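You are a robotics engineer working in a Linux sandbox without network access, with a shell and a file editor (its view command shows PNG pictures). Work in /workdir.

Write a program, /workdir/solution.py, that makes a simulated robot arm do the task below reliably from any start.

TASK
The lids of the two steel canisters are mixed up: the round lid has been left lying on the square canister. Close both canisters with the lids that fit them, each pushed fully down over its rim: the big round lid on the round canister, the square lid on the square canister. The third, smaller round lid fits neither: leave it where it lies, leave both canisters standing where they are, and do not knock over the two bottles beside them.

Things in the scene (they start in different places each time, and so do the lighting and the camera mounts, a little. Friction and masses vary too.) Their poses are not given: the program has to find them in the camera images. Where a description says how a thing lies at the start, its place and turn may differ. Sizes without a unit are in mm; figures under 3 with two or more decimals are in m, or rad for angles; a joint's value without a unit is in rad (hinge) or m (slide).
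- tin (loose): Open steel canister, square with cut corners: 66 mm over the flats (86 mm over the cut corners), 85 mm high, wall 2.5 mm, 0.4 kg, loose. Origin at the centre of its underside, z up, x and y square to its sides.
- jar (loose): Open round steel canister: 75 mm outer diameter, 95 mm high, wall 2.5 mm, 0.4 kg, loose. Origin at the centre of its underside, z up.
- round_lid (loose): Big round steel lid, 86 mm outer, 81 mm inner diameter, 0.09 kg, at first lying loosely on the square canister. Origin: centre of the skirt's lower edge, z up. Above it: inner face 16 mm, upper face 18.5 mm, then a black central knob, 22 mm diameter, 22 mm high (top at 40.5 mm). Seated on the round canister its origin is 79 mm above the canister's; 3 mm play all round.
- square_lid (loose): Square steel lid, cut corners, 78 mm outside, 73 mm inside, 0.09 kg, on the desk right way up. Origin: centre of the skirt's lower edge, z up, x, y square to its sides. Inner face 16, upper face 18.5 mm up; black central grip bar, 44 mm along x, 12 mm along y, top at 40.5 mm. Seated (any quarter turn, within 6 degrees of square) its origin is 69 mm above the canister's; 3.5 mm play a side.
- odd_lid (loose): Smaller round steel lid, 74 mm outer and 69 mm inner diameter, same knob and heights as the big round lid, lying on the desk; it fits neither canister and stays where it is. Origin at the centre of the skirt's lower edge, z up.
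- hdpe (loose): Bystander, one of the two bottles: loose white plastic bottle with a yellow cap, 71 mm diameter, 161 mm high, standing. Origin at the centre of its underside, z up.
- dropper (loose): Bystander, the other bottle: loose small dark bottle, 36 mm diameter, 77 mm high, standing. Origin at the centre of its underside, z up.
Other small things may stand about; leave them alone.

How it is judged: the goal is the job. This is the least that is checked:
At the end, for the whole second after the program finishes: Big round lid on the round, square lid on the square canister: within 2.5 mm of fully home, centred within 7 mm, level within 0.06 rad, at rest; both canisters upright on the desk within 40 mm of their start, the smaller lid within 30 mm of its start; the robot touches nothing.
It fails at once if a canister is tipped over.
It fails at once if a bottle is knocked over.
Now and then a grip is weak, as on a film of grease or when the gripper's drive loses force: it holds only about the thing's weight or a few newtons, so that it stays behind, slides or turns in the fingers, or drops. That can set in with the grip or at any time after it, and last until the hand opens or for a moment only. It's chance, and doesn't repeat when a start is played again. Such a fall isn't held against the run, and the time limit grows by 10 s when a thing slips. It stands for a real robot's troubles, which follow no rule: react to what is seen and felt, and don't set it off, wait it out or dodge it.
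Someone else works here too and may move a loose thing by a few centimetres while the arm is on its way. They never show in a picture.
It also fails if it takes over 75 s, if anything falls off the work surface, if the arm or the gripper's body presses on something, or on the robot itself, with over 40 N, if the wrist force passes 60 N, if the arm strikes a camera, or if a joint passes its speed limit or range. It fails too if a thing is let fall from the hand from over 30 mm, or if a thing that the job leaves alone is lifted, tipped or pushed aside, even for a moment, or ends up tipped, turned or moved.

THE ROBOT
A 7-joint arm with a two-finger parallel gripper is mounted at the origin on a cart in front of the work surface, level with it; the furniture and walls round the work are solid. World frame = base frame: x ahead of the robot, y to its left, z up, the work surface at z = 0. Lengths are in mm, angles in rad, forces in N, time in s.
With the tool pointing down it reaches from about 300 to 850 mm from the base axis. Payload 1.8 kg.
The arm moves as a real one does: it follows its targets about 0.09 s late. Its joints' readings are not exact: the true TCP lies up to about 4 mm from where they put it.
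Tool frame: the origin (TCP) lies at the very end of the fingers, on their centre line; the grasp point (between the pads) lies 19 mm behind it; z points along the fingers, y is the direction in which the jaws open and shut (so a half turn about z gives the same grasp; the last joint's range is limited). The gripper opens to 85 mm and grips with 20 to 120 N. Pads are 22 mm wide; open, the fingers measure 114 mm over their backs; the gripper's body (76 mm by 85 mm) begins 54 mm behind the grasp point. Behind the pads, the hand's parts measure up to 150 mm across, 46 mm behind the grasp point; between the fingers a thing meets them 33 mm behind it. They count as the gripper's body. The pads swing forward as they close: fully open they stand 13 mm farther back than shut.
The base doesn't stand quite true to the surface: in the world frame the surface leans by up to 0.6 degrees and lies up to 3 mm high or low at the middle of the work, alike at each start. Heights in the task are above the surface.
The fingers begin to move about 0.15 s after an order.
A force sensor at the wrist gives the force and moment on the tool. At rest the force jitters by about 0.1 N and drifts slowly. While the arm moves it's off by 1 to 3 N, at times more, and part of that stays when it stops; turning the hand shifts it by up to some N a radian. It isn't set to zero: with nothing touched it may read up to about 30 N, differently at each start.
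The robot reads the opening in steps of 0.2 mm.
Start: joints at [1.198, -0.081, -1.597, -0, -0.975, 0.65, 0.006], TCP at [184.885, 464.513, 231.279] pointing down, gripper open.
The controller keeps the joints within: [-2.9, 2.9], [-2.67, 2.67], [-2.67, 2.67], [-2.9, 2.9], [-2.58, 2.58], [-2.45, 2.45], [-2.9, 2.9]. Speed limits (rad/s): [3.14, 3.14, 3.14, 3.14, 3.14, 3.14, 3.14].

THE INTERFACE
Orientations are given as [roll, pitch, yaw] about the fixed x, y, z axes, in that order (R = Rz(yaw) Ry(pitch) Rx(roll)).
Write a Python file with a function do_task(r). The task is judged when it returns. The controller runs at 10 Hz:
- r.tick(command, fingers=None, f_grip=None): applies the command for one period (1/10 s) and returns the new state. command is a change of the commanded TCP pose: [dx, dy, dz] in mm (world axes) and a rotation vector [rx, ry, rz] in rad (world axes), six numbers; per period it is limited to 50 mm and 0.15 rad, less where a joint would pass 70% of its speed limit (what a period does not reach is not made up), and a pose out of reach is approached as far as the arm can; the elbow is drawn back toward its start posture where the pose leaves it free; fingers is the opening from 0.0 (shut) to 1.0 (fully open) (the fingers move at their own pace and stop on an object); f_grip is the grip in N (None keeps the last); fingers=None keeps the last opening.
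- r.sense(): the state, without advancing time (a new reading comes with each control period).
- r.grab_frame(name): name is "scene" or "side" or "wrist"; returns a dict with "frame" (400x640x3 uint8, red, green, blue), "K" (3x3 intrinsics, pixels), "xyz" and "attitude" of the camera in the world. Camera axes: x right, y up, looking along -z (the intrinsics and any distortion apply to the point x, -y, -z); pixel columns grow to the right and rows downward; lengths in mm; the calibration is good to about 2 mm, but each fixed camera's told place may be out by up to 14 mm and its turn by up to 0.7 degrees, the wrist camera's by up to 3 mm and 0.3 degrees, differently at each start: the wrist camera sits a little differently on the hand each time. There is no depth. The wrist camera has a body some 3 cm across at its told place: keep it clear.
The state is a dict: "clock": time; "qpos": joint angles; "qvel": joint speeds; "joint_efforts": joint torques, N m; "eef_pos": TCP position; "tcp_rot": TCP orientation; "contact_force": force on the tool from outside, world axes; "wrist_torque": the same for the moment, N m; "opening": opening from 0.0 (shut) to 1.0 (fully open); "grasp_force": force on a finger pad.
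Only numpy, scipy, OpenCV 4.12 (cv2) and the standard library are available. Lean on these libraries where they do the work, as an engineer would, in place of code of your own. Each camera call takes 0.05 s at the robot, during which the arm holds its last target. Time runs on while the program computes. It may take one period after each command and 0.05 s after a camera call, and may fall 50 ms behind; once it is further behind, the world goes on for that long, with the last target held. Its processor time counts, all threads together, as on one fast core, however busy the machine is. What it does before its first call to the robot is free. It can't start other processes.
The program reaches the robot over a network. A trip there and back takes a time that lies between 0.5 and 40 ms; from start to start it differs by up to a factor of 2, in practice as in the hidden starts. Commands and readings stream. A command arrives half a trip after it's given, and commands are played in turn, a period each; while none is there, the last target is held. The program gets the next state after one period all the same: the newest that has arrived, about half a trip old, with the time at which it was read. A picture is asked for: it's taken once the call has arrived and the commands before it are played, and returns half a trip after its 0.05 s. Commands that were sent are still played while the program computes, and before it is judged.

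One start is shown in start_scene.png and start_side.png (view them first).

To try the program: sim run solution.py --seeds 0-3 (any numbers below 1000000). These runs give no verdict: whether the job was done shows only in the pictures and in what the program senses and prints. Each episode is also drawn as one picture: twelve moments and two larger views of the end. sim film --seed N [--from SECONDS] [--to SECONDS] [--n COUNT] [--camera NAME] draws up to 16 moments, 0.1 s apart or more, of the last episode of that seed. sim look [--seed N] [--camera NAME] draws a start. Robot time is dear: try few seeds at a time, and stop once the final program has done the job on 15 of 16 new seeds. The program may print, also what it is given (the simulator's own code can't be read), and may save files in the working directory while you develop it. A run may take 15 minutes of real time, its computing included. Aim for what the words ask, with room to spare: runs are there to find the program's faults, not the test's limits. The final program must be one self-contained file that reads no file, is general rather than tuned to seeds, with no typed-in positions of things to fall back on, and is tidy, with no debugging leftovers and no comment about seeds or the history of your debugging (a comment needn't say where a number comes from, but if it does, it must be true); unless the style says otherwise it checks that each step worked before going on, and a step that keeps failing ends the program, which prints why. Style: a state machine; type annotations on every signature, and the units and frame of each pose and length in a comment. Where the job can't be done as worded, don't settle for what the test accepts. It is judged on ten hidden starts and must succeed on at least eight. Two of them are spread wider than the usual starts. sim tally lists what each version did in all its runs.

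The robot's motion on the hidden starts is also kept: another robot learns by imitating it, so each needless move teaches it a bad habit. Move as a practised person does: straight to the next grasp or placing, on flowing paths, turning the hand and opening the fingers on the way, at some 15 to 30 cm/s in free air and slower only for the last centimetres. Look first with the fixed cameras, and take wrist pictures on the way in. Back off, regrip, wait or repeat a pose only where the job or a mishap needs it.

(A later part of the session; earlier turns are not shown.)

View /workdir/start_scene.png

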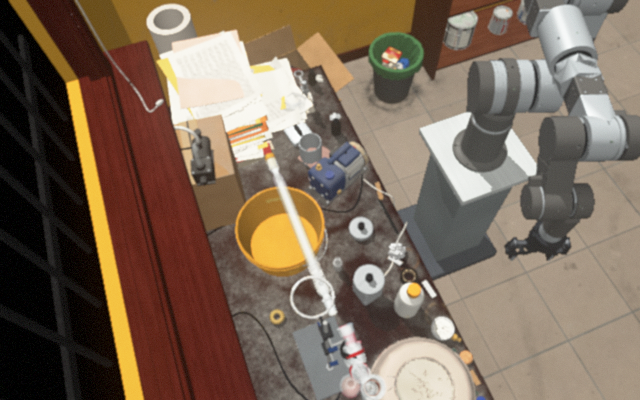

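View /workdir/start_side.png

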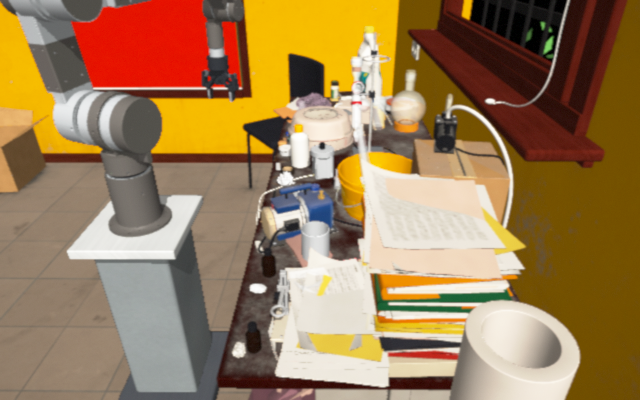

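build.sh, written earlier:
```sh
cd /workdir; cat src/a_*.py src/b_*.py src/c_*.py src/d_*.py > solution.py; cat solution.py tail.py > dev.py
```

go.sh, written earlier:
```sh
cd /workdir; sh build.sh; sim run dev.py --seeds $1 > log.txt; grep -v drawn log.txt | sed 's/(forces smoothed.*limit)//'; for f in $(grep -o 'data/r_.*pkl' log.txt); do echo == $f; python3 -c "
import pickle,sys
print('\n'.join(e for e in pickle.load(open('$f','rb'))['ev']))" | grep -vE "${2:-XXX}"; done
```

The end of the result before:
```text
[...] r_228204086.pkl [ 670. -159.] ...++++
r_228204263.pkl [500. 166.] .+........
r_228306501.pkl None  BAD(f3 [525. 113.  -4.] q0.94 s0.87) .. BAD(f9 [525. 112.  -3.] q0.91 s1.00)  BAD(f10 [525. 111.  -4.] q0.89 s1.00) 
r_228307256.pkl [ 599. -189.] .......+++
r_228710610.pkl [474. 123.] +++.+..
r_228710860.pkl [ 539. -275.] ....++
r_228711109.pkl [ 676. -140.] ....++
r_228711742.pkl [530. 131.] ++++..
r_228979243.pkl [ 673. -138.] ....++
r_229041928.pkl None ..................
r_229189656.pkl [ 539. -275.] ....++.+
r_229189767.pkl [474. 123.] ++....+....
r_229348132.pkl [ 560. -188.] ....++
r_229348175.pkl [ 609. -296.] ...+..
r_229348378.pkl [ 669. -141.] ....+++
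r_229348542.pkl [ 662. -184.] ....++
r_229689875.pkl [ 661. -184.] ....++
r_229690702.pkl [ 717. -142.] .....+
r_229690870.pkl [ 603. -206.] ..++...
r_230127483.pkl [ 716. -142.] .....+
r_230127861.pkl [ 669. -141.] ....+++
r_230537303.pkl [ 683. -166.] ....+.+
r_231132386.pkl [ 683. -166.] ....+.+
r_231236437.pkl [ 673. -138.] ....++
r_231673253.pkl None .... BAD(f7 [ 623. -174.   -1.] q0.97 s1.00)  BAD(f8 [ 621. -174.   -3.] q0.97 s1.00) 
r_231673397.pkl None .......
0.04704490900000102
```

```bash
cd /workdir && export OPENBLAS_NUM_THREADS=1; cat > e.py <<'E'
from ed import *
sub(B,[("""        fits.append(found)
        scores.append(score * (0.4 if shape is ODD_LID else 1.0))   # it may be out of sight altogether
""","""        if shape is ODD_LID:    # it may be out of sight altogether, so a poor match costs little
            score = np.maximum(score, 0.65 + 0.1 * score)
        fits.append(found)
        scores.append(score)
""")])
sub(D,[("fits[SQUARE_LID].quality < GOOD_FIT    # from","fits[SQUARE_LID].quality < 0.45    # from"),
("""        if len(good) < 4:
            return good[-1:]
        return [good[0], good[len(good) // 2], good[-1]] if len(good) > 6 else [good[0], good[-1]]
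""","""        if len(good) < 4:
            return good[-1:]
        scouting = self.holding and self.bench.square_lid_hidden    # also look about on the way
        early = list(np.arange(0.8, good[0] - 0.3, 0.5)) if scouting else []
        return early + ([good[0], good[len(good) // 2], good[-1]] if len(good) > 6 else [good[0], good[-1]])
""")])
E
python3 e.py; sh build.sh; python3 t22.py | cut -c1-400; python3 t23.py | grep changed; sh go.sh 301,306,436,470,480 'held|track.*True|->'
```

```text
[(0.2, 436, [420.0, 496.0]), (0.33, 486, [699.0, -128.0]), (0.34, 470, [481.0, 201.0]), (0.35, 111, [670.0, -136.0]), (0.36, 301, [508.0, 35.0]), (0.38, 499, [680.0, -138.0]), (0.39, 125, [694.0, -174.0]), (0.4, 447, [675.0, -169.0]), (0.41, 8, [668.0, -119.0]), (0.45, 489, [685.0, -155.0]), (0.46, 30, [670.0, -175.0]), (0.47, 5, [689.0, -156.0]), (0.47, 27, [680.0, -132.0]), (0.48, 477, [678.0, -
changed 17 round lid [246. 151.] [308. 134.]
seed 301: ran (23.67 s, 0.48 s of it while the program computed)
  peaks : {'wrist_N': 12.64, 'joint_speed': 0.59}; upsets: ['square_lid was moved 23 mm at 4.7 s']
  printed:
    Both canisters are closed.
    /workdir/data/r_232769081.pkl
seed 306: ran (21.58 s, 0.51 s of it while the program computed)
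  peaks : {'wrist_N': 13.77, 'joint_speed': 0.51}; upsets: ['square_lid was moved 31 mm at 3.0 s']
  printed:
    19.1 s: the square lid was not seen home.
    Both canisters are closed.
    /workdir/data/r_232769058.pkl
seed 436: ran (22.65 s, 0.3 s of it while the program computed)
  peaks : {'wrist_N': 17.6, 'joint_speed': 0.55}
  printed:
    Both canisters are closed.
    /workdir/data/r_232769314.pkl
seed 470: ran (20.76 s, 0.42 s of it while the program computed)
  peaks : {'wrist_N': 11.26, 'joint_speed': 0.51}
  printed:
    Both canisters are closed.
    /workdir/data/r_232768622.pkl
seed 480: ran (20.41 s, 0.24 s of it while the program computed)
  peaks : {'wrist_N': 11.79, 'joint_speed': 0.39}
  printed:
    Both canisters are closed.
    /workdir/data/r_232839952.pkl
5 run
== data/r_232769081.pkl
0.00 plan round lid [ 491.49 -238.07  108.52    3.14    0.      0.  ] w21 skew 0.0 crowd 0 len 818 T 3.6 top 235 minclear 25
2.86   f3 search square lid False
2.86 plan round lid [ 493.76 -253.43  108.07    3.14    0.      0.  ] w21 skew 0.0 crowd 0 len 229 T 1.3 top 204 minclear 25
3.33   f4 search square lid False
3.72   f5 search square lid False
4.10   f6 search square lid False
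5.08 plan round canister [494.85 400.31 126.63   3.15   0.01   0.79] w20 skew 0.0 crowd 0 len 779 T 3.5 top 235 minclear 21
6.06   f8 track round canister False [494.  399.8  -0. ] rpy[ 0.  -0.   0.3] q0.00 seen0.00 sd [15.  15.   3.5] tcp [ 479. -182.  211.]
6.06   f8 search square lid False
6.54   f9 track round canister False [494.  399.8  -0. ] rpy[ 0.  -0.   0.3] q0.00 seen0.00 sd [15.  15.   3.5] tcp [462. -74. 230.]
6.54   f9 search square lid False
7.12   f10 search square lid ('[ 706.2 -109.8   -1.4] rpy[-0.2 -0.  73.5]', 0.9, 0.78)
10.44   tin turn [ 491.9 -254.4    0. ] rpy[0.  0.  5.6]
10.44 plan square lid [ 708.94 -105.75   29.79    3.14   -0.78    0.98] w12 skew -0.3 crowd 365 len 705 T 4.1 top 189 minclear -7
11.22   f15 home round lid True [492.2 403.9  74.3] rpy[-0.6  0.6 45.2] rel [1.2 0.3 2.1] q0.98 seen0.88
15.28 plan square canister [ 490.56 -259.27  123.57    3.14   -0.78   -1.47] w11 skew 0.0 crowd 0 len 333 T 4.5 top 154 minclear -4
22.28   f20 home square lid True [ 496.8 -256.2   66.4] rpy[  0.4  -0.2 -82.9] rel [ 2.  -1.8 -1.6] q0.88 seen0.68
== data/r_232769058.pkl
0.00 plan round lid [ 553.19 -293.88  108.52    3.14    0.     -0.  ] w21 skew 0.0 crowd 12 len 891 T 3.8 top 240 minclear 9
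3.09   f3 track round lid False [ 553.2 -293.9   85. ] rpy[ 0.  0. -0.] q0.00 seen0.00 sd [15.  15.   3.5] tcp [ 437. -114.  204.]
5.04 plan round canister [563.03 282.18 126.62   3.16  -0.     0.79] w20 skew 0.0 crowd 0 len 652 T 3.2 top 205 minclear 13
10.38   tin turn [ 542.2 -293.7    0. ] rpy[ 0.  0. 42.]
10.38 plan square lid [ 623.55 -177.25   28.      3.14   -0.42    0.3 ] w12 skew 0.0 crowd 0 len 610 T 2.9 top 200 minclear 18
11.17   f11 home round lid True [570.5 279.5  75.4] rpy[-0.5  0.8 45.4] rel [ 2.4 -4.7  2.1] q0.97 seen0.93
12.25 plan square lid [ 596.51 -183.     28.17    3.14   -0.42    0.32] w12 skew 0.0 crowd 1 len 215 T 1.3 top 170 minclear 21
14.20 plan square canister [ 545.51 -294.4   120.19    3.14   -0.42   -0.83] w11 skew 0.0 crowd 17 len 282 T 2.1 top 165 minclear 16
15.77   f17 track square canister False [ 543.8 -295.4   -0.5] rpy[-0.   0.  45.3] q0.66 seen0.24 sd [0.6 2.1 3.4] tcp [ 534. -229.  165.]
19.15 MISHAP the square lid was not seen home
19.93   f19 search square lid False
19.93   f19 home square lid True [ 547.3 -297.9   66.2] rpy[ -0.   -0.5 -44.7] rel [ 3.5 -2.5 -2.3] q0.93 seen0.31
== data/r_232769314.pkl
0.00 plan round lid [615.83 316.11 108.52   3.14   0.    -0.  ] w21 skew 0.0 crowd 13 len 510 T 2.5 top 231 minclear 8
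2.00   f3 search square lid False
2.00 plan round lid [622.92 295.99 109.     3.14   0.    -0.  ] w21 skew 0.0 crowd 0 len 141 T 1.0 top 179 minclear 25
2.39   f4 search square lid False
2.79   f5 search square lid False
3.68 plan round canister [ 428.99 -237.37  127.61    3.15    0.02   -1.05] w20 skew 0.0 crowd 0 len 648 T 3.1 top 203 minclear 19
4.67   f7 track round canister False [ 428.5 -235.7    0. ] rpy[-0. -0.  0.] q0.00 seen0.00 sd [15.  15.   3.5] tcp [589. 205. 183.]
4.67   f7 search square lid False
5.17   f8 track round canister False [ 428.5 -235.7    0. ] rpy[-0. -0.  0.] q0.00 seen0.00 sd [15.  15.   3.5] tcp [545. 103. 197.]
5.17   f8 search square lid False
5.77   f9 search square lid False
5.77 plan round canister [ 423.14 -253.18  125.59    3.15    0.01   -1.05] w20 skew 0.0 crowd 0 len 228 T 1.3 top 203 minclear 22
6.21   f10 search square lid ('[ 678.1 -112.6    0.2] rpy[-0.  -0.  57.5]', 0.8, 0.72)
8.79   tin turn [624.5 294.7   0. ] rpy[0.  0.  0.7]
8.79 plan square lid [ 680.84 -110.31   29.33    3.14    0.54   -2.44] w12 skew -0.3 crowd 20 len 374 T 2.4 top 155 minclear 9
9.59   f13 home round lid True [ 423.4 -252.4   80.2] rpy[  0.7  -0.4 -60. ] rel [ 2.7 -0.2  4.9] q0.71 seen0.80
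12.07 plan square canister [628.98 294.99 120.47   3.13   0.54   3.15] w11 skew 0.0 crowd 0 len 666 T 6.6 top 216 minclear 0
21.24   f21 home square lid True [624.5 295.7  65.7] rpy[-0.7 -0.8  3.1] rel [ 4.   1.5 -0.8] q0.85 seen0.94
== data/r_232768622.pkl
0.00 plan round lid [ 519.08 -200.52  108.54    3.14    0.      0.  ] w21 skew 0.0 crowd 0 len 796 T 3.5 top 235 minclear 25
2.80   f3 search square lid False
2.80 plan round lid [ 522.64 -219.29  107.94    3.14    0.      0.  ] w21 skew 0.0 crowd 0 len 239 T 1.3 top 205 minclear 25
3.23   f4 search square lid False
3.62   f5 search square lid False
4.00   f6 search square lid False
4.98 plan round canister [603.11 289.53 126.83   3.16   0.01   0.79] w20 skew 0.0 crowd 0 len 608 T 2.9 top 205 minclear 23
5.97   f8 track round canister False [603.9 287.2   0. ] rpy[-0. -0. -0.] q0.00 seen0.00 sd [15.  15.   3.5] tcp [ 534. -138.  200.]
5.97   f8 search square lid ('[ 675.  -110.     3.3] rpy[-0.  -0.  60.1]', 0.84, 0.8)
6.45   f9 track round canister False [603.9 287.2   0. ] rpy[-0. -0. -0.] q0.00 seen0.00 sd [15.  15.   3.5] tcp [546. -29. 206.]
9.69   tin turn [ 521.8 -220.3    0. ] rpy[ 0.   0.  70.5]
9.69 plan square lid [ 677.67 -107.52   32.5     3.14   -0.54    0.75] w12 skew -0.3 crowd 27 len 556 T 2.8 top 166 minclear 13
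10.47   f14 home round lid True [609.3 292.   76.4] rpy[-0.3  1.8 44.9] rel [ 1.3 -0.5  1.6] q0.84 seen0.86
13.32 plan square canister [ 523.65 -223.16  125.56    3.14   -0.54   -1.91] w10 skew 0.0 crowd 0 len 266 T 3.4 top 152 minclear 8
19.36   f21 home square lid True [ 516.3 -220.1   67.5] rpy[   0.2    0.  -114.6] rel [ 1.2 -1.6 -1.3] q0.97 seen0.69
== data/r_232839952.pkl
0.00 plan round lid [ 518.24 -274.85  113.      3.14   -0.42    0.39] w22 skew 0.0 crowd 0 len 854 T 3.7 top 231 minclear 25
4.74 plan round canister [676.02 270.38 133.82   3.16  -0.41   0.12] w20 skew 0.0 crowd 354 len 772 T 4.6 top 291 minclear -15
7.22 plan round canister [671.32 266.97 131.8    3.16  -0.41   0.12] w20 skew 0.0 crowd 249 len 255 T 2.0 top 278 minclear -7
11.03   tin turn [ 506.4 -283.2    0. ] rpy[ 0.   0.  -4.1]
11.03 plan square lid [528.75 140.35  23.52   3.14   0.    -0.8 ] w12 skew 0.0 crowd 7 len 278 T 1.9 top 140 minclear 7
11.82   f12 home round lid True [670.7 268.3  76.1] rpy[  0.2  -0.3 -15. ] rel [1.6 0.6 1.5] q0.97 seen0.63
13.66 plan square canister [ 507.52 -284.16  115.43    3.14    0.     -1.64] w11 skew 0.0 crowd 0 len 578 T 2.9 top 211 minclear 18
19.01   f18 home square lid True [ 506.7 -285.8   64.2] rpy[-0.4  0.5 90.6] rel [ 2.  -1.5 -3.4] q0.93 seen0.61
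```

```bash
cd /workdir && awk 'length>110{print FNR": "length}' solution.py; md5sum solution.py; sim run solution.py --seeds 500-507 | sed 's/(forces smoothed.*limit)//'
```

```text
17cf33439c1af42bf035a4b121a2c998  solution.py
seed 500: ran (20.17 s, 0.33 s of it while the program computed)
  peaks : {'wrist_N': 13.59, 'joint_speed': 0.55}; upsets: ['square_lid was moved 22 mm at 12.6 s']
  printed:
    Both canisters are closed.
seed 501: ran (18.42 s, 0.32 s of it while the program computed)
  peaks : {'wrist_N': 11.8, 'joint_speed': 0.3}
  printed:
    Both canisters are closed.
seed 502: ran (19.94 s, 0.38 s of it while the program computed)
  peaks : {'wrist_N': 10.9, 'joint_speed': 0.54}; upsets: ['square_lid was moved 20 mm at 3.3 s']
  printed:
    Both canisters are closed.
seed 503: ran (19.82 s, 0.33 s of it while the program computed)
  peaks : {'wrist_N': 10.08, 'joint_speed': 0.51}
  printed:
    Both canisters are closed.
seed 504: ran (21.63 s, 0.36 s of it while the program computed)
  peaks : {'wrist_N': 9.72, 'joint_speed': 0.44}
  printed:
    Both canisters are closed.
seed 505: ran (18.84 s, 0.41 s of it while the program computed)
  peaks : {'wrist_N': 11.78, 'joint_speed': 0.27}
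  printed:
    Both canisters are closed.
seed 506: ran (20.59 s, 0.48 s of it while the program computed)
  peaks : {'wrist_N': 10.9, 'joint_speed': 0.51}; upsets: ['square_lid was moved 34 mm at 9.9 s']
  printed:
    Both canisters are closed.
seed 507: ran (17.77 s, 0.28 s of it while the program computed)
  peaks : {'wrist_N': 18.52, 'joint_speed': 0.19}
  printed:
    Both canisters are closed.
seed 500 drawn, picture: /workdir/pics/film_119_500.png
seed 501 drawn, picture: /workdir/pics/film_119_501.png
seed 502 drawn, picture: /workdir/pics/film_119_502.png
seed 503 drawn, picture: /workdir/pics/film_119_503.png
seed 504 drawn, picture: /workdir/pics/film_119_504.png
seed 505 drawn, picture: /workdir/pics/film_119_505.png
seed 506 drawn, picture: /workdir/pics/film_119_506.png
seed 507 drawn, picture: /workdir/pics/film_119_507.png
8 run
```

```bash
cd /workdir && md5sum solution.py; sim tally | tail -8; ls pics/film_*_5[01]?.png
```

```text
17cf33439c1af42bf035a4b121a2c998  solution.py
version 20, solution.py: 8 runs, on seeds 200-207; peak wrist force 15 N, highest fall 0 mm, largest shift of a thing to be left alone 2 mm
version 21, dev.py: 1 runs, on seeds 207; peak wrist force 13 N, highest fall 0 mm, largest shift of a thing to be left alone 0 mm
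version 22, dev.py: 1 runs, on seeds 207; peak wrist force 13 N, highest fall 0 mm, largest shift of a thing to be left alone 0 mm
version 23, devi.py: 1 runs, on seeds 111; peak wrist force 14 N, highest fall 0 mm, largest shift of a thing to be left alone 0 mm
version 24, solution.py: 8 runs, on seeds 300-307; peak wrist force 20 N, highest fall 0 mm, largest shift of a thing to be left alone 1 mm
version 25, dev.py: 2 runs, on seeds 301,306; peak wrist force 11 N, highest fall 0 mm, largest shift of a thing to be left alone 0 mm
version 26, dev.py: 5 runs, on seeds 301,306,436,470,480; peak wrist force 18 N, highest fall 0 mm, largest shift of a thing to be left alone 6 mm
version 27, solution.py as it stands: 8 runs, on seeds 500-507; peak wrist force 18 N, highest fall 0 mm, largest shift of a thing to be left alone 0 mm
pics/film_119_500.png
pics/film_119_501.png
pics/film_119_502.png
pics/film_119_503.png
pics/film_119_504.png
pics/film_119_505.png
pics/film_119_506.png
pics/film_119_507.png
```

```bash
cd /workdir && export OPENBLAS_NUM_THREADS=1; sim tally | cut -c1-220; sim tally --help 2>&1 | head; ls pics | grep -E 'film_1(0[6-9]|1[0-8])_'; cat > t24.py <<'E'
import pickle,sys
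from solution import *
np.set_printoptions(precision=0,suppress=True,linewidth=200)
for f in ('232769081','232769058','232769314','232768622','232839952'):
    L=pickle.load(open('data/r_%s.pkl'%f,'rb')); F=L['frames']
    P,w,dk=survey(View(F[0]),View(F[1])); print(f,{s.name:e.pose[:2,3].round() for s,e in P.items()},'white',w,'dark',dk)
    for n in ('round canister','square canister','round lid','square lid'):
        print('   ',n,[(round(fr['t'],1),p[:2,3].round(0).tolist()) for fr in F for nm,p,ok in fr['draw'] if nm==n and ok and ('clear' in fr or 'lid' not in n)])
    Fo=np.array([t[2]['contact_force'] for t in L['ticks']]); T=np.array([t[2]['clock'] for t in L['ticks']]); d=np.linalg.norm(Fo-np.median(Fo,0),axis=1)
    print('    force>6',[(round(T[i],1),round(d[i]),np.round(L['ticks'][i][2]['eef_pos']).tolist()) for i in np.flatnonzero(d>6)])
E
python3 t24.py | sed 's/np.float64//g;s/array//g'
```

```text
versions 1-15: 74 runs
version 16, devi.py: 2 runs, on seeds 110,113; peak wrist force 19 N, highest fall 0 mm, largest shift of a thing to be left alone 1 mm
version 17, dev.py: 4 runs, on seeds 120-123; peak wrist force 19 N, highest fall 0 mm, largest shift of a thing to be left alone 6 mm
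version 18, dev.py: 3 runs, on seeds 122,124-125; peak wrist force 31 N, highest fall 0 mm, largest shift of a thing to be left alone 6 mm
version 19, dev.py: 2 runs, on seeds 121,125; peak wrist force 11 N, highest fall 0 mm, largest shift of a thing to be left alone 1 mm
version 20, solution.py: 8 runs, on seeds 200-207; peak wrist force 15 N, highest fall 0 mm, largest shift of a thing to be left alone 2 mm
version 21, dev.py: 1 runs, on seeds 207; peak wrist force 13 N, highest fall 0 mm, largest shift of a thing to be left alone 0 mm
version 22, dev.py: 1 runs, on seeds 207; peak wrist force 13 N, highest fall 0 mm, largest shift of a thing to be left alone 0 mm
version 23, devi.py: 1 runs, on seeds 111; peak wrist force 14 N, highest fall 0 mm, largest shift of a thing to be left alone 0 mm
version 24, solution.py: 8 runs, on seeds 300-307; peak wrist force 20 N, highest fall 0 mm, largest shift of a thing to be left alone 1 mm
version 25, dev.py: 2 runs, on seeds 301,306; peak wrist force 11 N, highest fall 0 mm, largest shift of a thing to be left alone 0 mm
version 26, dev.py: 5 runs, on seeds 301,306,436,470,480; peak wrist force 18 N, highest fall 0 mm, largest shift of a thing to be left alone 6 mm
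version 27, solution.py as it stands: 8 runs, on seeds 500-507; peak wrist force 18 N, highest fall 0 mm, largest shift of a thing to be left alone 0 mm
usage: sim tally [-h] [program]

positional arguments:
  program

options:
  -h, --help  show this help message and exit
film_106_301.png
film_106_306.png
film_111_301.png
film_111_306.png
film_111_436.png
film_111_470.png
film_111_480.png
232769081 {'round lid': ([ 491., -238.]), 'square lid': ([508.,  35.]), 'small lid': ([481., 136.]), 'round canister': ([492., 415.])} white [538. 308.] dark [430. 378.]
    round canister [(7.1, [488.0, 402.0]), (7.7, [490.0, 404.0]), (8.2, [491.0, 404.0]), (8.6, [491.0, 404.0])]
    square canister [(18.8, [495.0, -254.0]), (19.3, [495.0, -254.0])]
    round lid [(2.9, [494.0, -253.0]), (3.3, [493.0, -254.0]), (3.7, [492.0, -254.0]), (4.1, [492.0, -254.0]), (6.1, [478.0, -182.0]), (6.5, [462.0, -74.0]), (7.1, [451.0, 66.0]), (7.7, [445.0, 206.0]), (8.2, [463.0, 316.0]), (8.6, [482.0, 375.0])]
    square lid [(7.1, [706.0, -110.0]), (13.6, [704.0, -110.0]), (18.8, [555.0, -182.0]), (19.3, [529.0, -206.0])]
    force>6 [((7.3), 6, [449.0, 90.0, 235.0]), ((10.1), 6, [493.0, 405.0, 99.0]), ((10.2), 13, [493.0, 405.0, 99.0]), ((21.2), 9, [495.0, -259.0, 96.0]), ((21.3), 14, [496.0, -259.0, 96.0])]
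232769058 {'round lid': ([ 553., -294.]), 'square lid': ([ 632., -178.]), 'small lid': ([513.,  63.]), 'round canister': ([574., 281.])} white [525. 400.] dark [ 462. -255.]
    round canister [(7.0, [566.0, 283.0]), (7.6, [568.0, 284.0]), (8.1, [568.0, 284.0])]
    square canister [(15.3, [544.0, -295.0])]
    round lid [(3.6, [543.0, -294.0]), (4.1, [542.0, -294.0]), (7.0, [542.0, 28.0]), (7.6, [550.0, 168.0]), (8.1, [560.0, 252.0])]
    square lid [(12.2, [594.0, -184.0]), (12.7, [593.0, -184.0]), (13.2, [592.0, -184.0]), (15.3, [569.0, -191.0]), (15.8, [531.0, -229.0]), (19.9, [547.0, -298.0]), (19.9, [547.0, -298.0])]
    force>6 [((10.1), 8, [569.0, 287.0, 95.0]), ((10.2), 13, [570.0, 288.0, 95.0]), ((10.3), 12, [570.0, 288.0, 95.0]), ((10.4), 12, [570.0, 288.0, 94.0]), ((10.6), 9, [570.0, 288.0, 94.0]), ((10.7), 8, [570.0, 288.0, 94.0]), ((18.0), 12, [551.0, -298.0, 95.0]), ((18.2), 15, [552.0, -298.0, 95.0])]
232769314 {'round lid': ([616., 316.]), 'square lid': ([ 743., -250.]), 'small lid': ([554., 126.]), 'round canister': ([ 421., -216.])} white [492. 422.] dark [598. 375.]
    round canister [(5.8, [423.0, -252.0]), (6.2, [422.0, -252.0]), (6.8, [421.0, -252.0])]
    square canister [(17.0, [615.0, 296.0]), (17.6, [620.0, 295.0]), (18.3, [620.0, 294.0])]
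    round lid [(2.0, [623.0, 296.0]), (2.4, [624.0, 295.0]), (2.8, [624.0, 295.0]), (4.7, [588.0, 205.0]), (5.2, [544.0, 104.0]), (5.8, [488.0, -25.0]), (6.2, [457.0, -101.0]), (6.8, [418.0, -213.0])]
    square lid [(6.2, [678.0, -113.0]), (9.9, [679.0, -112.0]), (10.5, [681.0, -114.0]), (11.1, [679.0, -111.0]), (17.0, [582.0, 173.0]), (17.6, [578.0, 215.0]), (18.3, [614.0, 284.0])]
    force>6 [((8.5), 12, [422.0, -254.0, 103.0]), ((8.6), 20, [422.0, -254.0, 103.0]), ((8.7), 14, [422.0, -254.0, 103.0]), ((20.1), 10, [628.0, 296.0, 95.0]), ((20.2), 13, [629.0, 297.0, 94.0]), ((20.3), 7, [629.0, 297.0, 95.0])]
232768622 {'round lid': ([ 519., -201.]), 'square lid': ([507.,  35.]), 'small lid': ([543., 122.]), 'round canister': ([600., 306.])} white [500. 422.] dark [540. 455.]
    round canister [(7.0, [607.0, 290.0]), (7.5, [607.0, 291.0]), (7.9, [608.0, 292.0])]
    square canister [(15.6, [518.0, -220.0]), (16.0, [515.0, -219.0]), (16.4, [515.0, -218.0])]
    round lid [(2.8, [523.0, -219.0]), (3.2, [522.0, -220.0]), (3.6, [522.0, -220.0]), (4.0, [522.0, -220.0]), (6.0, [533.0, -141.0]), (6.5, [547.0, -31.0]), (7.0, [568.0, 107.0]), (7.5, [591.0, 214.0]), (7.9, [602.0, 268.0])]
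    square lid [(6.0, [675.0, -110.0]), (11.9, [677.0, -112.0]), (12.3, [675.0, -112.0]), (15.6, [603.0, -162.0]), (16.0, [583.0, -174.0]), (16.4, [562.0, -185.0])]
    force>6 [((9.4), 6, [608.0, 295.0, 102.0]), ((9.5), 12, [608.0, 295.0, 102.0]), ((9.6), 7, [608.0, 295.0, 101.0]), ((18.4), 11, [517.0, -222.0, 102.0])]
232839952 {'round lid': ([ 516., -276.]), 'square lid': ([537., 147.]), 'small lid': ([ 649., -139.]), 'round canister': ([681., 276.])} white [545. 332.] dark [ 608. -235.]
    round canister [(7.2, [668.0, 266.0]), (7.7, [669.0, 267.0]), (8.1, [669.0, 268.0]), (8.4, [669.0, 268.0])]
    square canister [(15.6, [506.0, -285.0]), (16.1, [505.0, -284.0])]
    round lid [(2.9, [508.0, -283.0]), (3.4, [507.0, -283.0]), (3.9, [506.0, -283.0]), (7.2, [614.0, 129.0]), (7.7, [616.0, 190.0]), (8.1, [581.0, 224.0]), (8.4, [618.0, 253.0])]
    square lid [(12.2, [527.0, 144.0]), (12.7, [526.0, 144.0]), (15.6, [509.0, -149.0]), (16.1, [506.0, -243.0])]
    force>6 [((10.7), 6, [674.0, 269.0, 107.0]), ((10.8), 9, [675.0, 270.0, 107.0]), ((18.0), 14, [507.0, -286.0, 89.0])]
```

```bash
cd /workdir && for s in 122 301 306 436 470 480; do sim film --seed $s --n 2 --camera scene; done; python3 -c "
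import cv2,glob
for f in sorted(glob.glob('pics/part_*'))[-8:]: print(f,cv2.imread(f).shape)"
```

```text
picture: /workdir/pics/part_6_122.png
picture: /workdir/pics/part_7_301.png
picture: /workdir/pics/part_8_306.png
picture: /workdir/pics/part_9_436.png
picture: /workdir/pics/part_10_470.png
picture: /workdir/pics/part_11_480.png
pics/part_2_4.png (900, 1200, 3)
pics/part_3_3.png (900, 1200, 3)
pics/part_4_125.png (900, 1200, 3)
pics/part_5_301.png (900, 1200, 3)
pics/part_6_122.png (450, 1200, 3)
pics/part_7_301.png (450, 1200, 3)
pics/part_8_306.png (450, 1200, 3)
pics/part_9_436.png (450, 1200, 3)
```

```bash
cd /workdir && python3 - <<'E'
import cv2,numpy as np
rows=[]
for n in ('6_122','7_301','8_306','9_436','10_470','11_480'):
    im=cv2.imread('pics/part_%s.png'%n); a,b=im[:,:600],im[:,600:]
    d=np.clip(128+3*(b.astype(int)-a),0,255).astype(np.uint8)
    r=np.vstack([cv2.resize(x[90:400,230:460],(320,431),interpolation=cv2.INTER_CUBIC) for x in (a,b,d)]); cv2.putText(r,n,(3,15),0,.6,(0,255,0),2); rows.append(r)
cv2.imwrite('pics/s.png',np.hstack(rows))
E
```

View /workdir/pics/s.png

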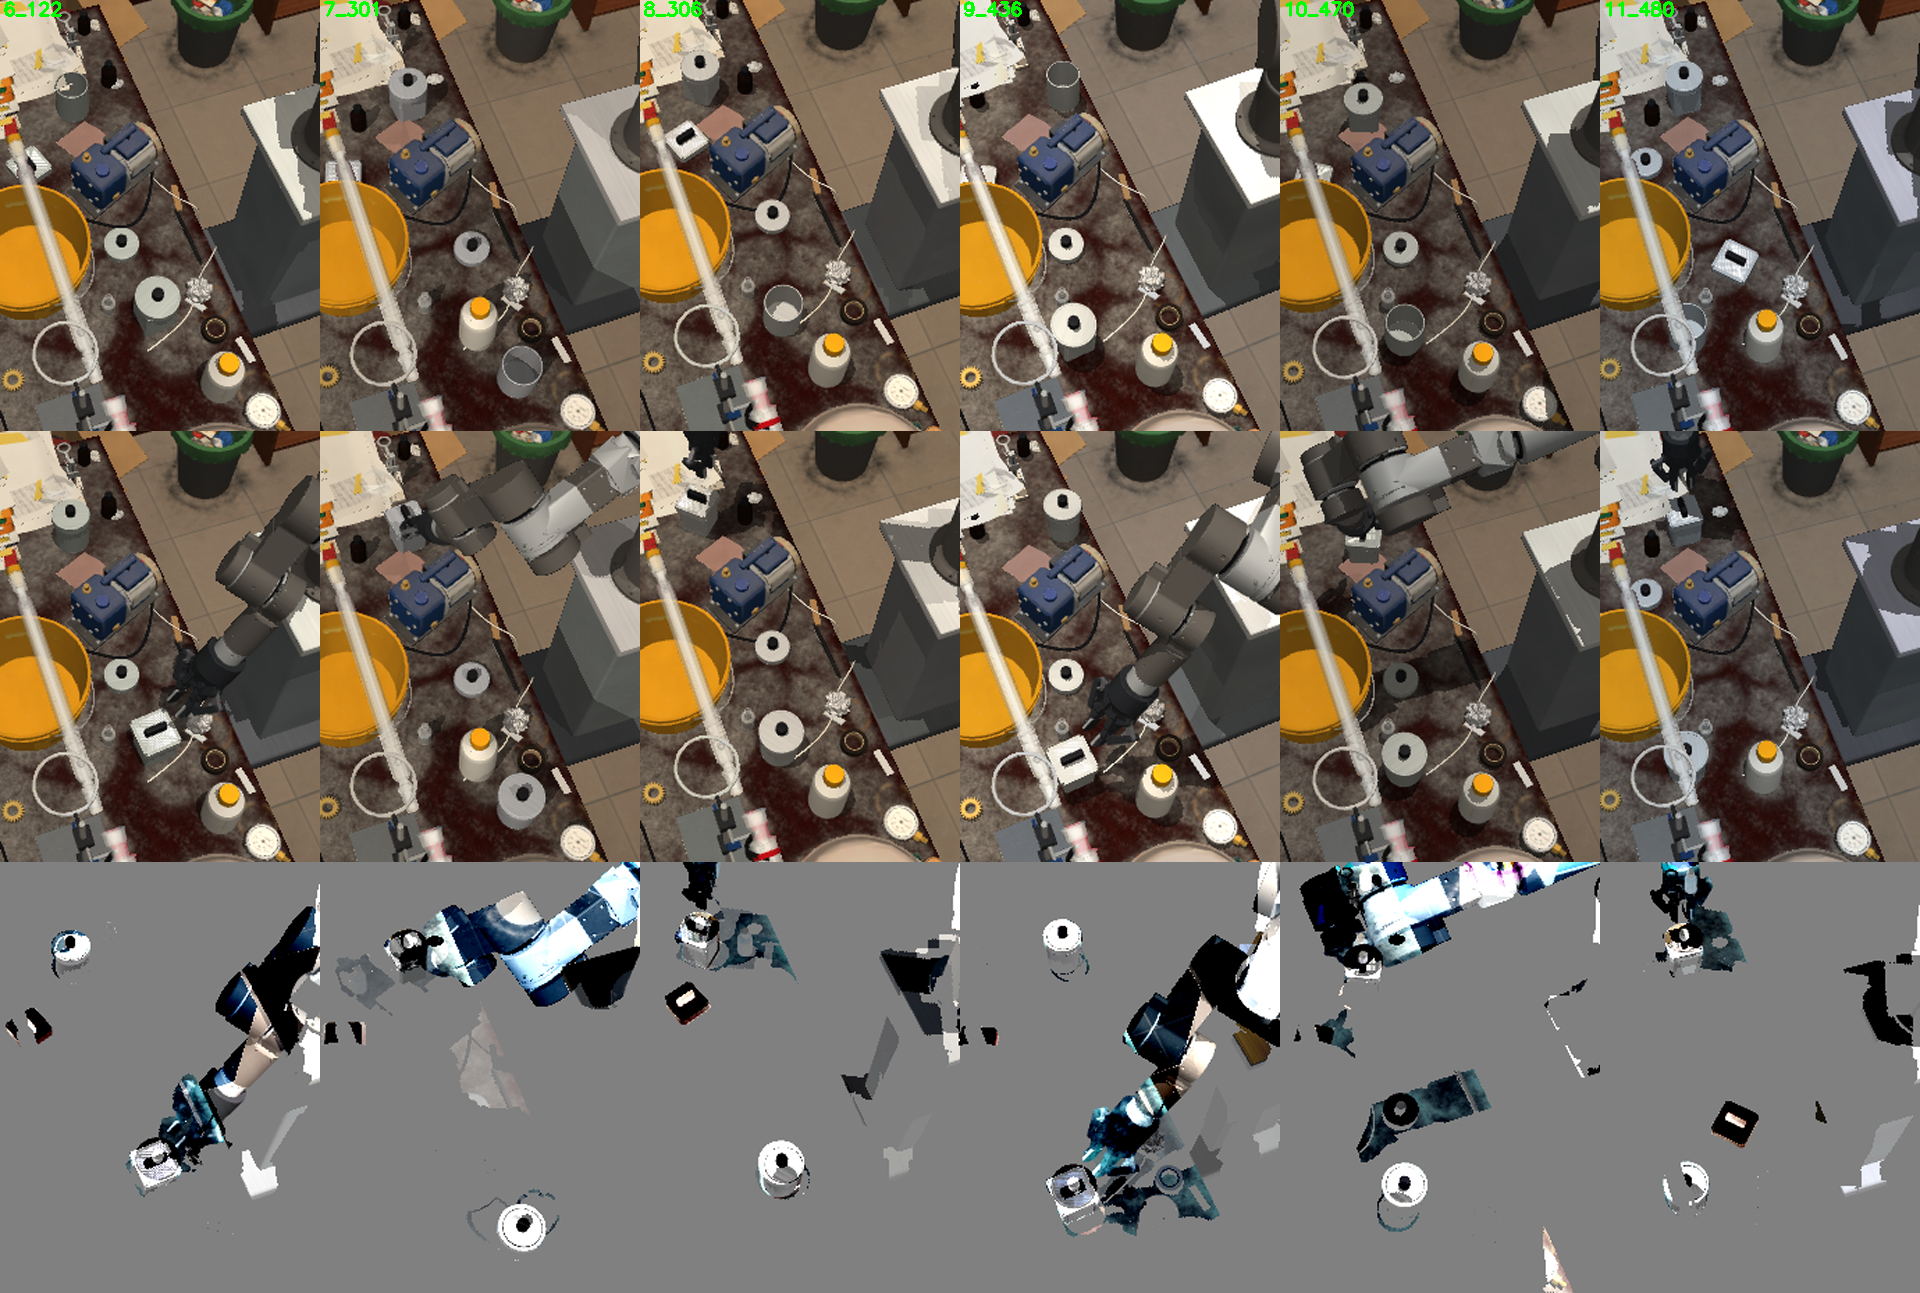

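```bash
cd /workdir && export OPENBLAS_NUM_THREADS=1; python3 show.py data/r_232769058.pkl t 8.3 11.2 | sed -n '/^[4-9]\.\|^1[01]\./p' | cut -c1-170; echo; python3 show.py data/r_229689875.pkl t 14.2 16.2 | tail -20;  python3 show.py data/r_229690870.pkl t 16.6 18.5 | tail -19; python3 show.py data/r_232769058.pkl 6 7 8 9 10 11 >/dev/null
```

View /workdir/pics/s.png

```text
4.06   f5 track round lid True [ 542.2 -293.7   83.8] rpy[-0.9  0.1 -0. ] q0.94 seen0.47 sd [0.6 0.2 1.3] tcp [ 527. -275.  153.]
4.64 REACH -> GRASP tcp [ 544.6 -294.4  118.1] err [ 2.5 -0.7  8.4] open 45.3
5.04   f6 held [ -0.7  -1.7 -24.6] rpy[-0.8  0.   0. ] q0.79 seen0.61
5.04 GRASP -> CARRY tcp [ 542.9 -294.3  108.3] err [ 0.8 -0.5  1. ] open 20.0
5.04 plan round canister [563.03 282.18 126.62   3.16  -0.     0.79] w20 skew 0.0 crowd 0 len 652 T 3.2 top 205 minclear 13
7.03   f7 held [ -0.4  -1.6 -24.5] rpy[-0.8 -0.3  0. ] q0.90 seen0.61
7.03   f7 track round canister True [566.  283.3  -5.5] rpy[-0.1 -0.2  0.4] q0.93 seen0.62 sd [0.4 0.7 1.2] tcp [542.  30. 211.]
7.61   f8 held [ -1.3  -1.5 -24.8] rpy[-0.7  0.4  0. ] q0.90 seen0.61
7.61   f8 track round canister True [567.6 284.   -5.7] rpy[-0.4 -0.3  0.4] q0.93 seen1.00 sd [0.4 0.3 0.5] tcp [550. 170. 191.]
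8.09   f9 held [ -2.9  -1.6 -28.1] rpy[-0.8  1.3  0. ] q0.65 seen0.60
8.09   f9 track round canister True [568.1 284.2  -5.7] rpy[-0.3 -0.4  0.4] q0.95 seen0.61 sd [0.4 0.3 0.9] tcp [561. 254. 160.]
8.68 CARRY -> SEAT tcp [572.6 288.4 137.4] err [3.8 1.7 9.8] open 21.1
10.08 SEAT -> RELEASE tcp [569.3 287.2  95.3] err [0.5 0.5 3.8] open 21.5
10.38   tin turn [ 542.2 -293.7    0. ] rpy[ 0.  0. 42.]
10.38 RELEASE -> REACH tcp [569.9 288.4  94.4] err [ 1.1  1.7 -1.6] open 33.8
10.38 plan square lid [ 623.55 -177.25   28.      3.14   -0.42    0.3 ] w12 skew 0.0 crowd 0 len 610 T 2.9 top 200 minclear 18
11.17   f11 home round lid True [570.5 279.5  75.4] rpy[-0.5  0.8 45.4] rel [ 2.4 -4.7  2.1] q0.97 seen0.93
8.38 [567.8 282.7 144.6] v 91 w0.00 [-0.  -9.4  8.7] F [-5.6 -3.  15. ] T [292.6 108.2 174.1] op 21.1 gf 12.4
8.48 [568.7 286.2 138.7] v 69 w0.00 [-0.7 -3.9  7.5] F [-6.3 -2.  13.1] T [327.  203.2 154.9] op 21.1 gf 12.4
8.58 [568.8 286.7 132.1] v 66 w0.00 [ 0.8 -0.6  8.7] F [-6.5 -2.6 13.8] T [296.  233.  168.7] op 21.1 gf 12.4
8.68 [568.8 286.7 127.5] v 46 w0.00 [3.8 1.7 9.8] F [-5.8 -1.5 15. ] T [328.2 137.  178.6] op 21.1 gf 12.4
8.78 [568.8 286.7 125.1] v 24 w0.00 [1.  0.2 4.5] F [-6.4 -2.4 13.8] T [279.3 225.5 167.6] op 21.1 gf 12.4
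8.88 [568.8 286.7 123.3] v 18 w0.00 [ 0.1 -0.2  2.3] F [-6.  -2.1 13.7] T [282.9 206.3 165.6] op 21.1 gf 12.4
8.98 [568.8 286.7 121. ] v 23 w0.00 [0.9 0.1 3.4] F [-5.9 -2.8 14.4] T [281.1 186.1 161.5] op 21.1 gf 12.4
9.08 [568.8 286.7 117.5] v 35 w0.00 [0.7 0.3 4.8] F [-6.4 -2.4 14.4] T [299.  197.4 172.9] op 21.1 gf 12.4
9.18 [568.8 286.7 114. ] v 35 w0.00 [0.5 0.1 4.6] F [-5.3 -2.6 14.5] T [285.6 182.1 163.7] op 21.1 gf 12.4
9.28 [568.8 286.7 110.5] v 35 w0.00 [-0.  -0.1  3.9] F [-6.3 -3.1 14.2] T [292.6 203.4 169. ] op 21.1 gf 12.4
9.38 [568.8 286.7 107. ] v 35 w0.00 [ 0.  -0.1  3.8] F [-6.4 -2.3 14.3] T [293.3 198.  176.1] op 21.1 gf 12.4
9.48 [568.8 286.7 104. ] v 30 w0.00 [ 0.1 -0.1  3.4] F [-6.6 -2.6 14.2] T [298.2 189.  174.4] op 21.1 gf 12.4
9.58 [568.8 286.7 101.5] v 25 w0.00 [-0.1 -0.2  2.7] F [-6.2 -2.8 14.9] T [292.3 213.6 163.8] op 21.1 gf 12.4
9.68 [568.8 286.7  99.5] v 20 w0.00 [0.1 0.2 2.8] F [-6.9 -1.9 16.5] T [371.3 319.7 166.4] op 21.1 gf 13.5
9.78 [568.8 286.7  97.5] v 20 w0.00 [0.3 0.5 2.8] F [-6.7 -2.4 16.5] T [353.6 257.7 171.6] op 21.1 gf 14.8
9.88 [568.8 286.7  95.5] v 20 w0.00 [0.4 0.4 2.7] F [-6.6 -2.9 16.9] T [332.  223.1 165. ] op 21.1 gf 16.1
9.98 [568.8 286.7  93.5] v 20 w0.00 [0.3 0.3 2.5] F [-6.3 -2.  16.5] T [319.3 191.3 155.9] op 21.3 gf 13.4
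10.08 [568.8 286.7  91.5] v 20 w0.00 [0.5 0.5 3.8] F [-8.2 -2.6 22.7] T [188.6 384.8 180.5] op 21.5 gf 13.3
10.18 [568.8 286.7  96. ] v 45 w0.00 [ 1.5  1.2 -0.9] F [-8.2 -1.3 27.8] T [321.2 473.6 174.7] op 21.7 gf 13.3
10.28 [568.8 286.7  96. ] v  0 w0.00 [ 1.4  1.3 -0.9] F [-8.2 -0.2 26.1] T [759.2 703.7 159.8] op 23.1 gf 5.5
10.38 [568.8 286.7  96. ] v  0 w0.00 [ 1.1  1.7 -1.6] F [-7.4 -0.2 25.9] T [453.7 317.5 153.1] op 33.8 gf 5.6
10.57 [568.8 286.7  97.5] v 15 w0.00 [ 1.2  1.3 -3.1] F [-6.5 -2.  23.1] T [300.7 210.  155.4] op 34.0 gf 4.1
10.67 [568.8 286.6 100.9] v 34 w0.00 [ 1.3  1.4 -6.5] F [-6.4 -2.1 22.8] T [323.3 204.2 160.9] op 34.0 gf 3.7
10.77 [568.7 286.4 108.1] v 72 w0.00 [  0.8   1.4 -13.4] F [-5.  -2.  17.7] T [373.2  20.2 174.6] op 34.0 gf 1.3
10.87 [568.8 284.3 118.9] v110 w0.00 [ -4.3   0.9 -21.1] F [-6.6 -2.6 13.7] T [272.4 245.2 158.3] op 34.0 gf 0.0
10.97 [569.  276.  132.4] v158 w0.00 [ -3.4   9.9 -20.7] F [-5.7 -1.5 14. ] T [341.2 181.5 163.1] op 34.0 gf 0.0
11.07 [569.6 259.4 146. ] v214 w0.00 [ -1.7  20.9 -16.9] F [-6.3 -0.9 15. ] T [376.6 201.6 166.9] op 34.0 gf 0.0
11.17 [570.4 236.1 157.4] v260 w0.00 [ -0.9  28.2 -12.6] F [-6.5 -2.3 14.5] T [320.6 250.  168.7] op 34.0 gf 0.0

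14.28 [534.1 254.9 128. ] v 62 w0.00 [ 0.4 -0.2  7.9] F [-0.7  5.8 -3. ] T [ -8.8 541.4  58.8] op 10.8 gf 47.2
14.38 [534.1 254.9 124.3] v 37 w0.00 [ 0.2 -0.2  5. ] F [-1.3  5.8 -2.8] T [-14.1 560.1  61.5] op 10.8 gf 47.2
14.48 [534.1 254.9 121.4] v 29 w0.00 [-0.1 -0.3  3.3] F [-1.4  5.9 -3.2] T [-13.1 576.1  63.4] op 10.8 gf 47.2
14.58 [534.1 254.9 119. ] v 24 w0.00 [0.3 0.2 3.3] F [-1.2  6.  -3.1] T [-17.1 554.2  65.8] op 10.8 gf 47.2
14.68 [534.1 254.9 115.5] v 35 w0.00 [0.3 0.2 4.4] F [-1.   5.7 -2.7] T [-18.4 552.5  65.1] op 10.8 gf 47.2
14.78 [534.1 254.9 112. ] v 35 w0.00 [0.4 0.4 4.6] F [-1.3  5.7 -3.3] T [-20.5 535.   67.9] op 10.8 gf 47.2
14.88 [534.1 254.9 108.5] v 35 w0.00 [0. 0. 4.] F [-1.2  6.3 -3.8] T [-22.3 558.5  79. ] op 10.8 gf 47.2
14.98 [534.1 254.9 105. ] v 35 w0.00 [0.  0.  3.9] F [-1.8  6.2 -3.3] T [-20.  558.5  71.4] op 10.8 gf 47.2
15.08 [534.1 254.9 102. ] v 30 w0.00 [0.1 0.1 3.5] F [-1.2  5.9 -3.1] T [ -5.8 541.6  62.6] op 10.8 gf 47.2
15.18 [534.1 254.9  99.5] v 25 w0.00 [-0.1 -0.1  2.7] F [-1.9  6.2 -3.1] T [-19.3 556.8  70.1] op 10.8 gf 47.2
15.28 [534.1 254.9  97.5] v 20 w0.00 [-0.  -0.   2.2] F [-1.2  6.  -3.5] T [-14.9 548.7  66.6] op 10.8 gf 47.2
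15.38 [534.1 254.9  95.5] v 20 w0.00 [0.  0.  2.2] F [-1.5  6.2 -3. ] T [-10.9 551.7  59. ] op 10.8 gf 47.2
15.48 [534.1 254.9  93.5] v 20 w0.00 [0.1 0.1 2.4] F [-1.4  5.7 -2.7] T [ -6.6 540.9  68. ] op 10.8 gf 47.2
15.58 [534.1 254.9  91.5] v 20 w0.00 [0.2 0.1 2.4] F [-3.5  5.9  0.2] T [-100.5  262.7   38.4] op 10.8 gf 47.8
15.68 [534.1 254.9  89.5] v 20 w0.00 [1.7 1.2 4.3] F [-1.7  5.5  3. ] T [-212.9   -0.6   -9. ] op 10.8 gf 48.0
15.78 [534.1 254.9  94.5] v 50 w0.00 [ 3.   2.1 -0.7] F [-2.5  5.3  8.5] T [-319.1 -323.3  -47.2] op 10.8 gf 48.8
15.88 [534.1 254.9  94.5] v  0 w0.00 [ 2.8  2.  -0.8] F [ 0.5  6.9 -0. ] T [ 47.8 208.9 120.1] op 12.1 gf 1.4
15.98 [534.1 254.9  94.5] v  0 w0.00 [ 0.3 -0.2 -3.4] F [-1.5  5.7 -2.9] T [-49.7 489.2  38.5] op 24.4 gf 0.0
16.08 [532.7 254.8  96.8] v 27 w0.00 [ 1.7  0.6 -4.5] F [-1.4  6.5 -2.3] T [ 30.6 406.4  88.5] op 24.8 gf 0.0
16.18 [529.3 254.5 102.6] v 67 w0.00 [ 2.8 -0.6 -8.6] F [-1.6  5.7 -2.6] T [-10.1 459.4  58.9] op 24.8 gf 0.0
16.68 [ 500.5 -250.   123.8] v 72 w0.00 [-1.2  2.5  9.7] F [-9.  10.7 -5. ] T [-235.2 -399.3 -357.9] op 43.0 gf 27.0
16.77 [ 500.5 -250.   118.2] v 56 w0.00 [0.  0.4 8.7] F [-7.3 10.2 -4.9] T [-264.  -510.1 -316.5] op 43.0 gf 27.0
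16.88 [ 500.5 -250.   113.9] v 43 w0.00 [-0.5  0.7  6. ] F [-7.5 11.4 -5.4] T [-241.6 -460.5 -348.5] op 43.0 gf 27.0
16.98 [ 500.5 -250.   110.3] v 36 w0.00 [-0.4  0.5  4.5] F [-8.2 10.3 -5.5] T [-236.2 -481.4 -327.6] op 43.0 gf 27.0
17.07 [ 500.5 -250.   106.8] v 35 w0.00 [0.1 0.3 4.4] F [-6.9 11.1 -4.8] T [-256.9 -451.1 -334.4] op 43.0 gf 27.0
17.18 [ 500.5 -250.   103.3] v 35 w0.00 [0.2 0.2 4.5] F [-7.4 11.2 -5.4] T [-250.5 -476.2 -350.1] op 43.0 gf 27.0
17.27 [ 500.5 -250.    99.8] v 35 w0.00 [0.2 0.2 4.4] F [-7.7 11.1 -5.7] T [-255.  -494.3 -342.7] op 43.0 gf 27.0
17.38 [ 500.5 -250.    96.3] v 35 w0.00 [0.1 0.1 4.3] F [-7.8 10.8 -5.3] T [-236.7 -485.9 -323.5] op 43.0 gf 27.0
17.48 [ 500.5 -250.    93.3] v 30 w0.00 [ 0.  -0.   3.7] F [-7.5 10.8 -5.3] T [-242.5 -485.5 -327.4] op 43.0 gf 27.0
17.57 [ 500.5 -250.    90.8] v 25 w0.00 [-0.1 -0.   3. ] F [-7.8 10.9 -5.5] T [-256.4 -493.8 -343.7] op 43.0 gf 27.0
17.68 [ 500.5 -250.    88.8] v 20 w0.00 [-0.1 -0.1  2.6] F [-8.6 11.5 -2.2] T [-307.8 -420.1 -363.6] op 43.0 gf 27.2
17.77 [ 500.5 -250.    86.8] v 20 w0.00 [ 0.5 -0.4  3.4] F [-8.2 11.1 -1.7] T [-328.  -396.5 -354.7] op 43.0 gf 27.0
17.88 [ 500.5 -250.    84.8] v 20 w0.00 [ 0.7 -0.3  3.2] F [-7.5 11.5 -1.9] T [-327.2 -442.9 -354.4] op 43.2 gf 27.0
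17.98 [ 500.5 -250.    82.8] v 20 w0.00 [ 0.9 -0.4  3.7] F [-8.6 12.   3. ] T [-405.5 -268.4 -393.1] op 43.2 gf 27.6
18.07 [ 500.5 -250.    87.3] v 44 w0.00 [ 0.9 -0.5 -0.9] F [-9.7 14.1 11.1] T [-350.6  -22.2 -456.4] op 43.4 gf 27.6
18.18 [ 500.5 -250.    87.3] v  0 w0.00 [ 1.  -0.6 -0.9] F [-9.4 13.   6.3] T [-407.3  -64.9 -435.3] op 43.8 gf 8.2
18.27 [ 500.5 -250.    87.3] v  0 w0.00 [-0.4 -0.2 -2.7] F [-8.9 11.5 -1.5] T [-325.  -254.9 -393.5] op 56.1 gf 1.7
18.38 [ 500.8 -249.6   89.9] v 27 w0.00 [ 0.1 -0.7 -5. ] F [-7.7 11.2 -4.4] T [-263.6 -462.8 -338.7] op 56.5 gf 0.0
18.48 [ 501.5 -248.4   96.4] v 67 w0.00 [ -1.   -1.8 -11.5] F [-6.8 10.7 -5. ] T [-280.6 -522.9 -322.5] op 56.5 gf 0.0
```

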